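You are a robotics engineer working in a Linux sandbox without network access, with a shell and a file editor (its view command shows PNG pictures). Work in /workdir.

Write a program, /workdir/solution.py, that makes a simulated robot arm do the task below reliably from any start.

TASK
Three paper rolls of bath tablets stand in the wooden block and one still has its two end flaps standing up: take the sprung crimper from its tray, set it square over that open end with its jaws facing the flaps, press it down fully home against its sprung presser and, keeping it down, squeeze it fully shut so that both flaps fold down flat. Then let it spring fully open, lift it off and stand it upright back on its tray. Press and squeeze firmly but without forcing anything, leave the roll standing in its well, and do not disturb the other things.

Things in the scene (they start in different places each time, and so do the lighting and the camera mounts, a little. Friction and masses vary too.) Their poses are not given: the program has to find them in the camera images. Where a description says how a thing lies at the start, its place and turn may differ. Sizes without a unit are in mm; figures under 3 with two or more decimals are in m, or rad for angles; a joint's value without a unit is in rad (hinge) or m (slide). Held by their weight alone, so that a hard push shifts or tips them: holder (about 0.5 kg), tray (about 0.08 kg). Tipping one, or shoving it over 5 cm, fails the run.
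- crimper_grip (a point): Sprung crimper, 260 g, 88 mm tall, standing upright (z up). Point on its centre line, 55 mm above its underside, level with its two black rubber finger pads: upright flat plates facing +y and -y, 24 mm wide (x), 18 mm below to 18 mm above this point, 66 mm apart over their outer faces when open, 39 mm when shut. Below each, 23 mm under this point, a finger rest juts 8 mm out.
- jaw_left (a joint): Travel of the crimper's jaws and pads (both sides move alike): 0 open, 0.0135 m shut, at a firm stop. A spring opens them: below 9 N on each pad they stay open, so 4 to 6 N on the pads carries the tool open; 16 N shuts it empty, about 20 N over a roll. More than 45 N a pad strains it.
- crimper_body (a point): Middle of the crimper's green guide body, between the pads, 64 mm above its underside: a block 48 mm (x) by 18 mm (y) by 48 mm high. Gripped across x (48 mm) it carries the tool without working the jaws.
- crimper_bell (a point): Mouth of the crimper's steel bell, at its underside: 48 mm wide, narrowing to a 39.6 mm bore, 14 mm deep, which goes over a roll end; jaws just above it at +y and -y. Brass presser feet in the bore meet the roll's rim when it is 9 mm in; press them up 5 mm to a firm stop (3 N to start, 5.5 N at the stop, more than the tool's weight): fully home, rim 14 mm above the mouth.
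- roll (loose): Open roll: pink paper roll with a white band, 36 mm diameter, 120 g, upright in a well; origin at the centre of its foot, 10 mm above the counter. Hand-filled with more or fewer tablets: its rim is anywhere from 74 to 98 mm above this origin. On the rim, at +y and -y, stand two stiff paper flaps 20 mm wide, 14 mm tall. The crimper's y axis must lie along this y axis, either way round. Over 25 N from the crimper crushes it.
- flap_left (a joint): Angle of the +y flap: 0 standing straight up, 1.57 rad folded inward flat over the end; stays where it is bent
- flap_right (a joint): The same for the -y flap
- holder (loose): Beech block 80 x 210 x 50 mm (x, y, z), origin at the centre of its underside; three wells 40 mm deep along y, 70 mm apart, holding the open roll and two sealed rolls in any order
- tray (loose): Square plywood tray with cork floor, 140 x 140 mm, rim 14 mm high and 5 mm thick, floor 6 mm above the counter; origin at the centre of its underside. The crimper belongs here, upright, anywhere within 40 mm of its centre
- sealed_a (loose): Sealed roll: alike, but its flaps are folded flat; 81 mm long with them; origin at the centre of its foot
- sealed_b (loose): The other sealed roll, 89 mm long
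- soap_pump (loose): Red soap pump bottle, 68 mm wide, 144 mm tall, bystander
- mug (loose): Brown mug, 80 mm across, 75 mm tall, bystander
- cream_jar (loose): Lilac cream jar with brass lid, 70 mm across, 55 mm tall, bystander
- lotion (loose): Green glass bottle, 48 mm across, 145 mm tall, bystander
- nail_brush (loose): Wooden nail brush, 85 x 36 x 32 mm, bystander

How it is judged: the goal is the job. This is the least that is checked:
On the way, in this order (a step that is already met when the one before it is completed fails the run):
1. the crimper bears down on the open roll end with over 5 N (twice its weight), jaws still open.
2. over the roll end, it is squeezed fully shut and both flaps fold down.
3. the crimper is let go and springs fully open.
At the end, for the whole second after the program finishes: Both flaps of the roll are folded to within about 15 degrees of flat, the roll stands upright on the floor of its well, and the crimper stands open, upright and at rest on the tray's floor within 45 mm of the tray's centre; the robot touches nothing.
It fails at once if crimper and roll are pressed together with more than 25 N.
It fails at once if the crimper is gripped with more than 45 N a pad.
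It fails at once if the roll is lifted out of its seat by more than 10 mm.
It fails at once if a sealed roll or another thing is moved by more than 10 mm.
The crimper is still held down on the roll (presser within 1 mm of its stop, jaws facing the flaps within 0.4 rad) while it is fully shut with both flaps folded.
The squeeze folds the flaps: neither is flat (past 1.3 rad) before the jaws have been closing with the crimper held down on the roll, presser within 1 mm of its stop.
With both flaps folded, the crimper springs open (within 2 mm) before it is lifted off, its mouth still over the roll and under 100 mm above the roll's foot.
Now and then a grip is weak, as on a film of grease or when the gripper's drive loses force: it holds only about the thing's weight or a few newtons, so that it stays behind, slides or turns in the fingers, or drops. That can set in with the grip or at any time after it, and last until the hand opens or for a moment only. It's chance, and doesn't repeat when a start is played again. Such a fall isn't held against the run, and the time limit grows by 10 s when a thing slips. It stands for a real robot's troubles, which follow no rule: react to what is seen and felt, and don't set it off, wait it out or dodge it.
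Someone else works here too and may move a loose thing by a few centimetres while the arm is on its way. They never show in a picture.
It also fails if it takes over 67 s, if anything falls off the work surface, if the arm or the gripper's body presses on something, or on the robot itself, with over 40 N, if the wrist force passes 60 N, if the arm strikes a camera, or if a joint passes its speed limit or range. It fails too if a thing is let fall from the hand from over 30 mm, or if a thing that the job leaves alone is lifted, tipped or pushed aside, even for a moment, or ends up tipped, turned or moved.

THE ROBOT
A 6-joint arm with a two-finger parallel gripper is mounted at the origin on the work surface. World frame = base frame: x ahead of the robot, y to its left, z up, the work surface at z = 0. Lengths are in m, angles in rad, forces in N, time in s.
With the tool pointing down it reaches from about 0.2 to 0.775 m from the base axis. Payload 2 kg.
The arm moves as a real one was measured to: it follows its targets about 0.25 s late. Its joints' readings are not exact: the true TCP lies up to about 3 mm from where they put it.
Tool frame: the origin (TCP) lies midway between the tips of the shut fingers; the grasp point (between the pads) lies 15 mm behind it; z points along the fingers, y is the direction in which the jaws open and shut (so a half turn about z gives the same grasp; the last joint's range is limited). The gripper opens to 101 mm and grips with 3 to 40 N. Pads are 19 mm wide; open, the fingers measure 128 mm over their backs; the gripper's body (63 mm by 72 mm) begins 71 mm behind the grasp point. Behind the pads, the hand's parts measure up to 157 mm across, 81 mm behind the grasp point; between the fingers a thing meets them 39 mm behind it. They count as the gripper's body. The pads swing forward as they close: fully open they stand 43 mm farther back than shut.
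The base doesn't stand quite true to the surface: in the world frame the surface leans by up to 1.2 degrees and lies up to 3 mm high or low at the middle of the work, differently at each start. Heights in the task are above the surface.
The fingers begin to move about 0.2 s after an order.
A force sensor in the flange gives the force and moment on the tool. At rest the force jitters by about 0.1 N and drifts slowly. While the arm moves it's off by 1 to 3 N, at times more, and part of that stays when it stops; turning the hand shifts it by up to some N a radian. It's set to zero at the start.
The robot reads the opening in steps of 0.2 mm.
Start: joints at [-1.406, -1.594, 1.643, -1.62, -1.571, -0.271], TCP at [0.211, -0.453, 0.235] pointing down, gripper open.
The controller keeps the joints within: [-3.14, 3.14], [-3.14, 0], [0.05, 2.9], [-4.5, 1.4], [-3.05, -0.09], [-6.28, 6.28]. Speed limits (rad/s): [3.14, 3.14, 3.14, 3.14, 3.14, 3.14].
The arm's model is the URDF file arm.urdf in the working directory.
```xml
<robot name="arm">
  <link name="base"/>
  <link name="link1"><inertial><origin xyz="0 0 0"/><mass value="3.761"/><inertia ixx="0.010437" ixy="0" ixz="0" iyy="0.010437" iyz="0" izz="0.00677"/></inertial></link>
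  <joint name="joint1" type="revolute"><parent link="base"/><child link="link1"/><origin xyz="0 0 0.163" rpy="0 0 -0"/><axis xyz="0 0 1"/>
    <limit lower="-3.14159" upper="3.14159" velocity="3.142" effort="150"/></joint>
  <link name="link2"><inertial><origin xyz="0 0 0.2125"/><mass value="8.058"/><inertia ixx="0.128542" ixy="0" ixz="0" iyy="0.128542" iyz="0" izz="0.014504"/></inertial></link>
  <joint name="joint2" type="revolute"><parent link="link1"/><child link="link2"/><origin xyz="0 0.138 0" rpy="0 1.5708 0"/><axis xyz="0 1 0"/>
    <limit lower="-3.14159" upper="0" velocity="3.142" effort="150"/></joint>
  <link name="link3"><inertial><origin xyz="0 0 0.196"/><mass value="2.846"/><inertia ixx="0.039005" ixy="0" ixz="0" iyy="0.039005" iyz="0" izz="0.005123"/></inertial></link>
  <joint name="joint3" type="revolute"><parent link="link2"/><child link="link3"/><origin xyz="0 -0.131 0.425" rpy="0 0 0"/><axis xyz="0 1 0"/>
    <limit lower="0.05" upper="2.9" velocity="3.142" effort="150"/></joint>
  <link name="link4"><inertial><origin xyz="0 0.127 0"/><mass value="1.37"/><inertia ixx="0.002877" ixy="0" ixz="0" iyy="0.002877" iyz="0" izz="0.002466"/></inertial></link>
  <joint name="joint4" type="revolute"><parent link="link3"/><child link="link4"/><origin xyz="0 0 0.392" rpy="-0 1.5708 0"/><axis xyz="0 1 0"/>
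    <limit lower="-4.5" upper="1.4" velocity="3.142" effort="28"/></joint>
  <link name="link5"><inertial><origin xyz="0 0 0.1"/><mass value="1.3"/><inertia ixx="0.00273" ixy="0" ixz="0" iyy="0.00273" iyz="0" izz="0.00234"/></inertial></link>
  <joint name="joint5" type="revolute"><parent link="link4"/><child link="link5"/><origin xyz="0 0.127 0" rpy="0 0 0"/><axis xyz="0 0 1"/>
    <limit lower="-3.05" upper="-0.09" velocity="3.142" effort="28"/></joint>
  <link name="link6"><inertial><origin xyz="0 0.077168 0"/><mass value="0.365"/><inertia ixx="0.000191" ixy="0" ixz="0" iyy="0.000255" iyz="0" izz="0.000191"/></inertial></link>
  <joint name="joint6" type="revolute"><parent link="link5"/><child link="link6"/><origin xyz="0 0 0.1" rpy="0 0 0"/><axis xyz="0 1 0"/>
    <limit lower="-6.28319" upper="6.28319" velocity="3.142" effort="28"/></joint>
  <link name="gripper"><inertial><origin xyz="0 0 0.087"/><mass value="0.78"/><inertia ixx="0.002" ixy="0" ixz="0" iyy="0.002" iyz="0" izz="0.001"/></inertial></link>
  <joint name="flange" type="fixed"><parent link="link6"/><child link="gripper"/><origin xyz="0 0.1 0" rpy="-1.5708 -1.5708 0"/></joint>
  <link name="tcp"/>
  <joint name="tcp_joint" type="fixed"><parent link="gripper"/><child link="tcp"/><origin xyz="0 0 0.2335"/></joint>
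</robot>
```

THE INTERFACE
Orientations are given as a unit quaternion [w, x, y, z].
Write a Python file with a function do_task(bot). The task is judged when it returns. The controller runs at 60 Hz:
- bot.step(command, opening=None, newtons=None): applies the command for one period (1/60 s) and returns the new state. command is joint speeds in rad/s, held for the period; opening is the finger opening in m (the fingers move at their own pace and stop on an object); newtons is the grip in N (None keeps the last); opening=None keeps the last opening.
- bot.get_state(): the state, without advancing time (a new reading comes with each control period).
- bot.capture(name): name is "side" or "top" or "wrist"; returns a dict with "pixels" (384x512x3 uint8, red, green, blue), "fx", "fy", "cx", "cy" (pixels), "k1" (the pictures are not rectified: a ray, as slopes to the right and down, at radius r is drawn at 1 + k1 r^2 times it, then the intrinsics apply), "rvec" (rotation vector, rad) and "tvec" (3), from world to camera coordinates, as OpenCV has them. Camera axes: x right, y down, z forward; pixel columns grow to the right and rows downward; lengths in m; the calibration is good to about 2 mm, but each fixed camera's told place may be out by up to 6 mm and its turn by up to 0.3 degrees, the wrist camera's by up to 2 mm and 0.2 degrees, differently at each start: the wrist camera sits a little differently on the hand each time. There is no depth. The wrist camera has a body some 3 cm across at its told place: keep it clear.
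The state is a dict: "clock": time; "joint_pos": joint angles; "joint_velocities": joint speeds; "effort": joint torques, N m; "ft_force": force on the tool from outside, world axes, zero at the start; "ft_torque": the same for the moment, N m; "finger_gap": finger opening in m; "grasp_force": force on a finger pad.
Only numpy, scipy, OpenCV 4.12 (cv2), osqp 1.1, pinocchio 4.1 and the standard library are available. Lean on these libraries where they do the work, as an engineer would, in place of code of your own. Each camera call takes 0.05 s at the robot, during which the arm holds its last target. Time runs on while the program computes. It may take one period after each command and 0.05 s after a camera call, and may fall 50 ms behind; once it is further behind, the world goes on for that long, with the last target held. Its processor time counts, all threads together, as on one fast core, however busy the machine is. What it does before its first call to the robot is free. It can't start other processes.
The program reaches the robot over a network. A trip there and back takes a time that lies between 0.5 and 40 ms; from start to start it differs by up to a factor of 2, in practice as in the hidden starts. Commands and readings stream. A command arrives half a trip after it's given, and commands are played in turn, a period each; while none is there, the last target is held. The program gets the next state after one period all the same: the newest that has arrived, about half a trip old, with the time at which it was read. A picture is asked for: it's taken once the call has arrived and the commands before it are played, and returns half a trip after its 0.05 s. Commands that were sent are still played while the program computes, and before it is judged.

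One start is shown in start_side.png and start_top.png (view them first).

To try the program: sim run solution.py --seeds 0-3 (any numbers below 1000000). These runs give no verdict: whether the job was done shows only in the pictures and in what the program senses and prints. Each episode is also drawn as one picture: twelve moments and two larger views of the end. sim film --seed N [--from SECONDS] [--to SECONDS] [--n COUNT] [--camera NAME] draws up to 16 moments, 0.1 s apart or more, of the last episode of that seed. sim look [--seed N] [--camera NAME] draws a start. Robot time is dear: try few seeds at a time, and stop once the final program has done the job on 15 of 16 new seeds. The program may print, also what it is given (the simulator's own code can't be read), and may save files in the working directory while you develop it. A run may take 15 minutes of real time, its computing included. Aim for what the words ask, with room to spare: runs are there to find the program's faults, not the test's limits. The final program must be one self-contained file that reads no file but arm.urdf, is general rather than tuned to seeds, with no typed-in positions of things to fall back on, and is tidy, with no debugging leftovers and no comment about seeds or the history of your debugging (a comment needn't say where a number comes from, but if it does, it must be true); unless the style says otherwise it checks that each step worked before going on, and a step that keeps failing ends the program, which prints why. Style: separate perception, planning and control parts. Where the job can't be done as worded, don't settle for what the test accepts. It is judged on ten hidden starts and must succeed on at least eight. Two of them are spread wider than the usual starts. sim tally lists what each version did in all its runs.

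View /workdir/start_side.png

View /workdir/start_top.png

```bash
cd /workdir; ls -la; sim --help; sim run --help; sim look --help; sim film --help; nproc; python -V; python -c "import matplotlib; print('mpl')"
```

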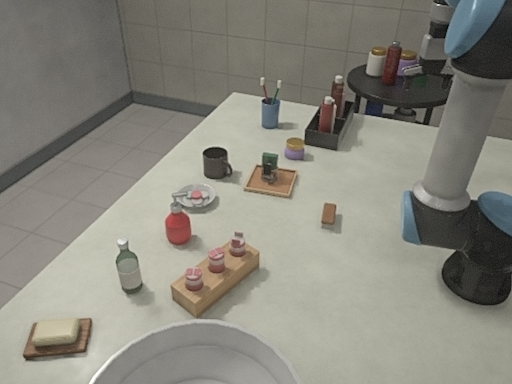

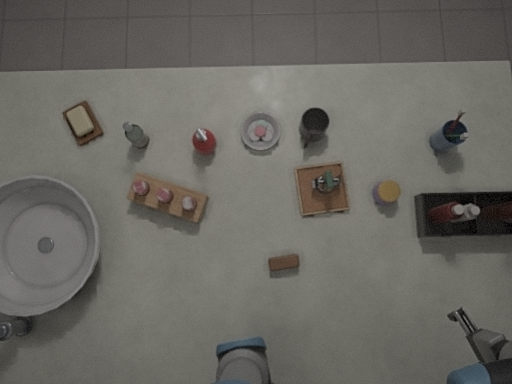

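```text
total 504
drwxr-xr-x  3 agent agent   4096 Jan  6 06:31 .
drwxr-xr-x 23 root  root    4096 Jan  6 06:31 ..
-rw-r--r--  1 agent agent   2854 Jan  1  1970 arm.urdf
drwxr-xr-x  2 agent agent   4096 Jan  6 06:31 pics
-rw-r--r--  1 agent agent 253865 Jan  1  1970 start_side.png
-rw-r--r--  1 agent agent 243451 Jan  1  1970 start_top.png
usage: sim [-h] {run,look,film,tally} ...

positional arguments:
  {run,look,film,tally}

options:
  -h, --help            show this help message and exit
usage: sim run [-h] [--seeds SEEDS] [--film] program

positional arguments:
  program

options:
  -h, --help     show this help message and exit
  --seeds SEEDS
  --film
usage: sim look [-h] [--seed SEED] [--camera CAMERA]

options:
  -h, --help       show this help message and exit
  --seed SEED
  --camera CAMERA
usage: sim film [-h] [--seed SEED] [--from START] [--to STOP] [--n N]
                [--camera CAMERA]

options:
  -h, --help       show this help message and exit
  --seed SEED
  --from START
  --to STOP
  --n N
  --camera CAMERA
4
Python 3.13.15
Traceback (most recent call last):
  File "<string>", line 1, in <module>
    import matplotlib; print('mpl')
    ^^^^^^^^^^^^^^^^^
ModuleNotFoundError: No module named 'matplotlib'
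```

```bash
cd /workdir; ls pics; for s in 1 2; do sim look --seed $s; done; sim look --seed 1 --camera wrist; ls -la pics; sim tally
```

```text
picture: /workdir/pics/look_1.png
picture: /workdir/pics/look_2.png
picture: /workdir/pics/look_3.png
total 752
drwxr-xr-x 2 agent agent   4096 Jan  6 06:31 .
drwxr-xr-x 3 agent agent   4096 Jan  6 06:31 ..
-rw-r--r-- 1 agent agent 250671 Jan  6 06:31 look_1.png
-rw-r--r-- 1 agent agent 255037 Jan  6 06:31 look_2.png
-rw-r--r-- 1 agent agent 246832 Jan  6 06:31 look_3.png
no runs yet
```

View /workdir/pics/look_1.png

View /workdir/pics/look_2.png

View /workdir/pics/look_3.png

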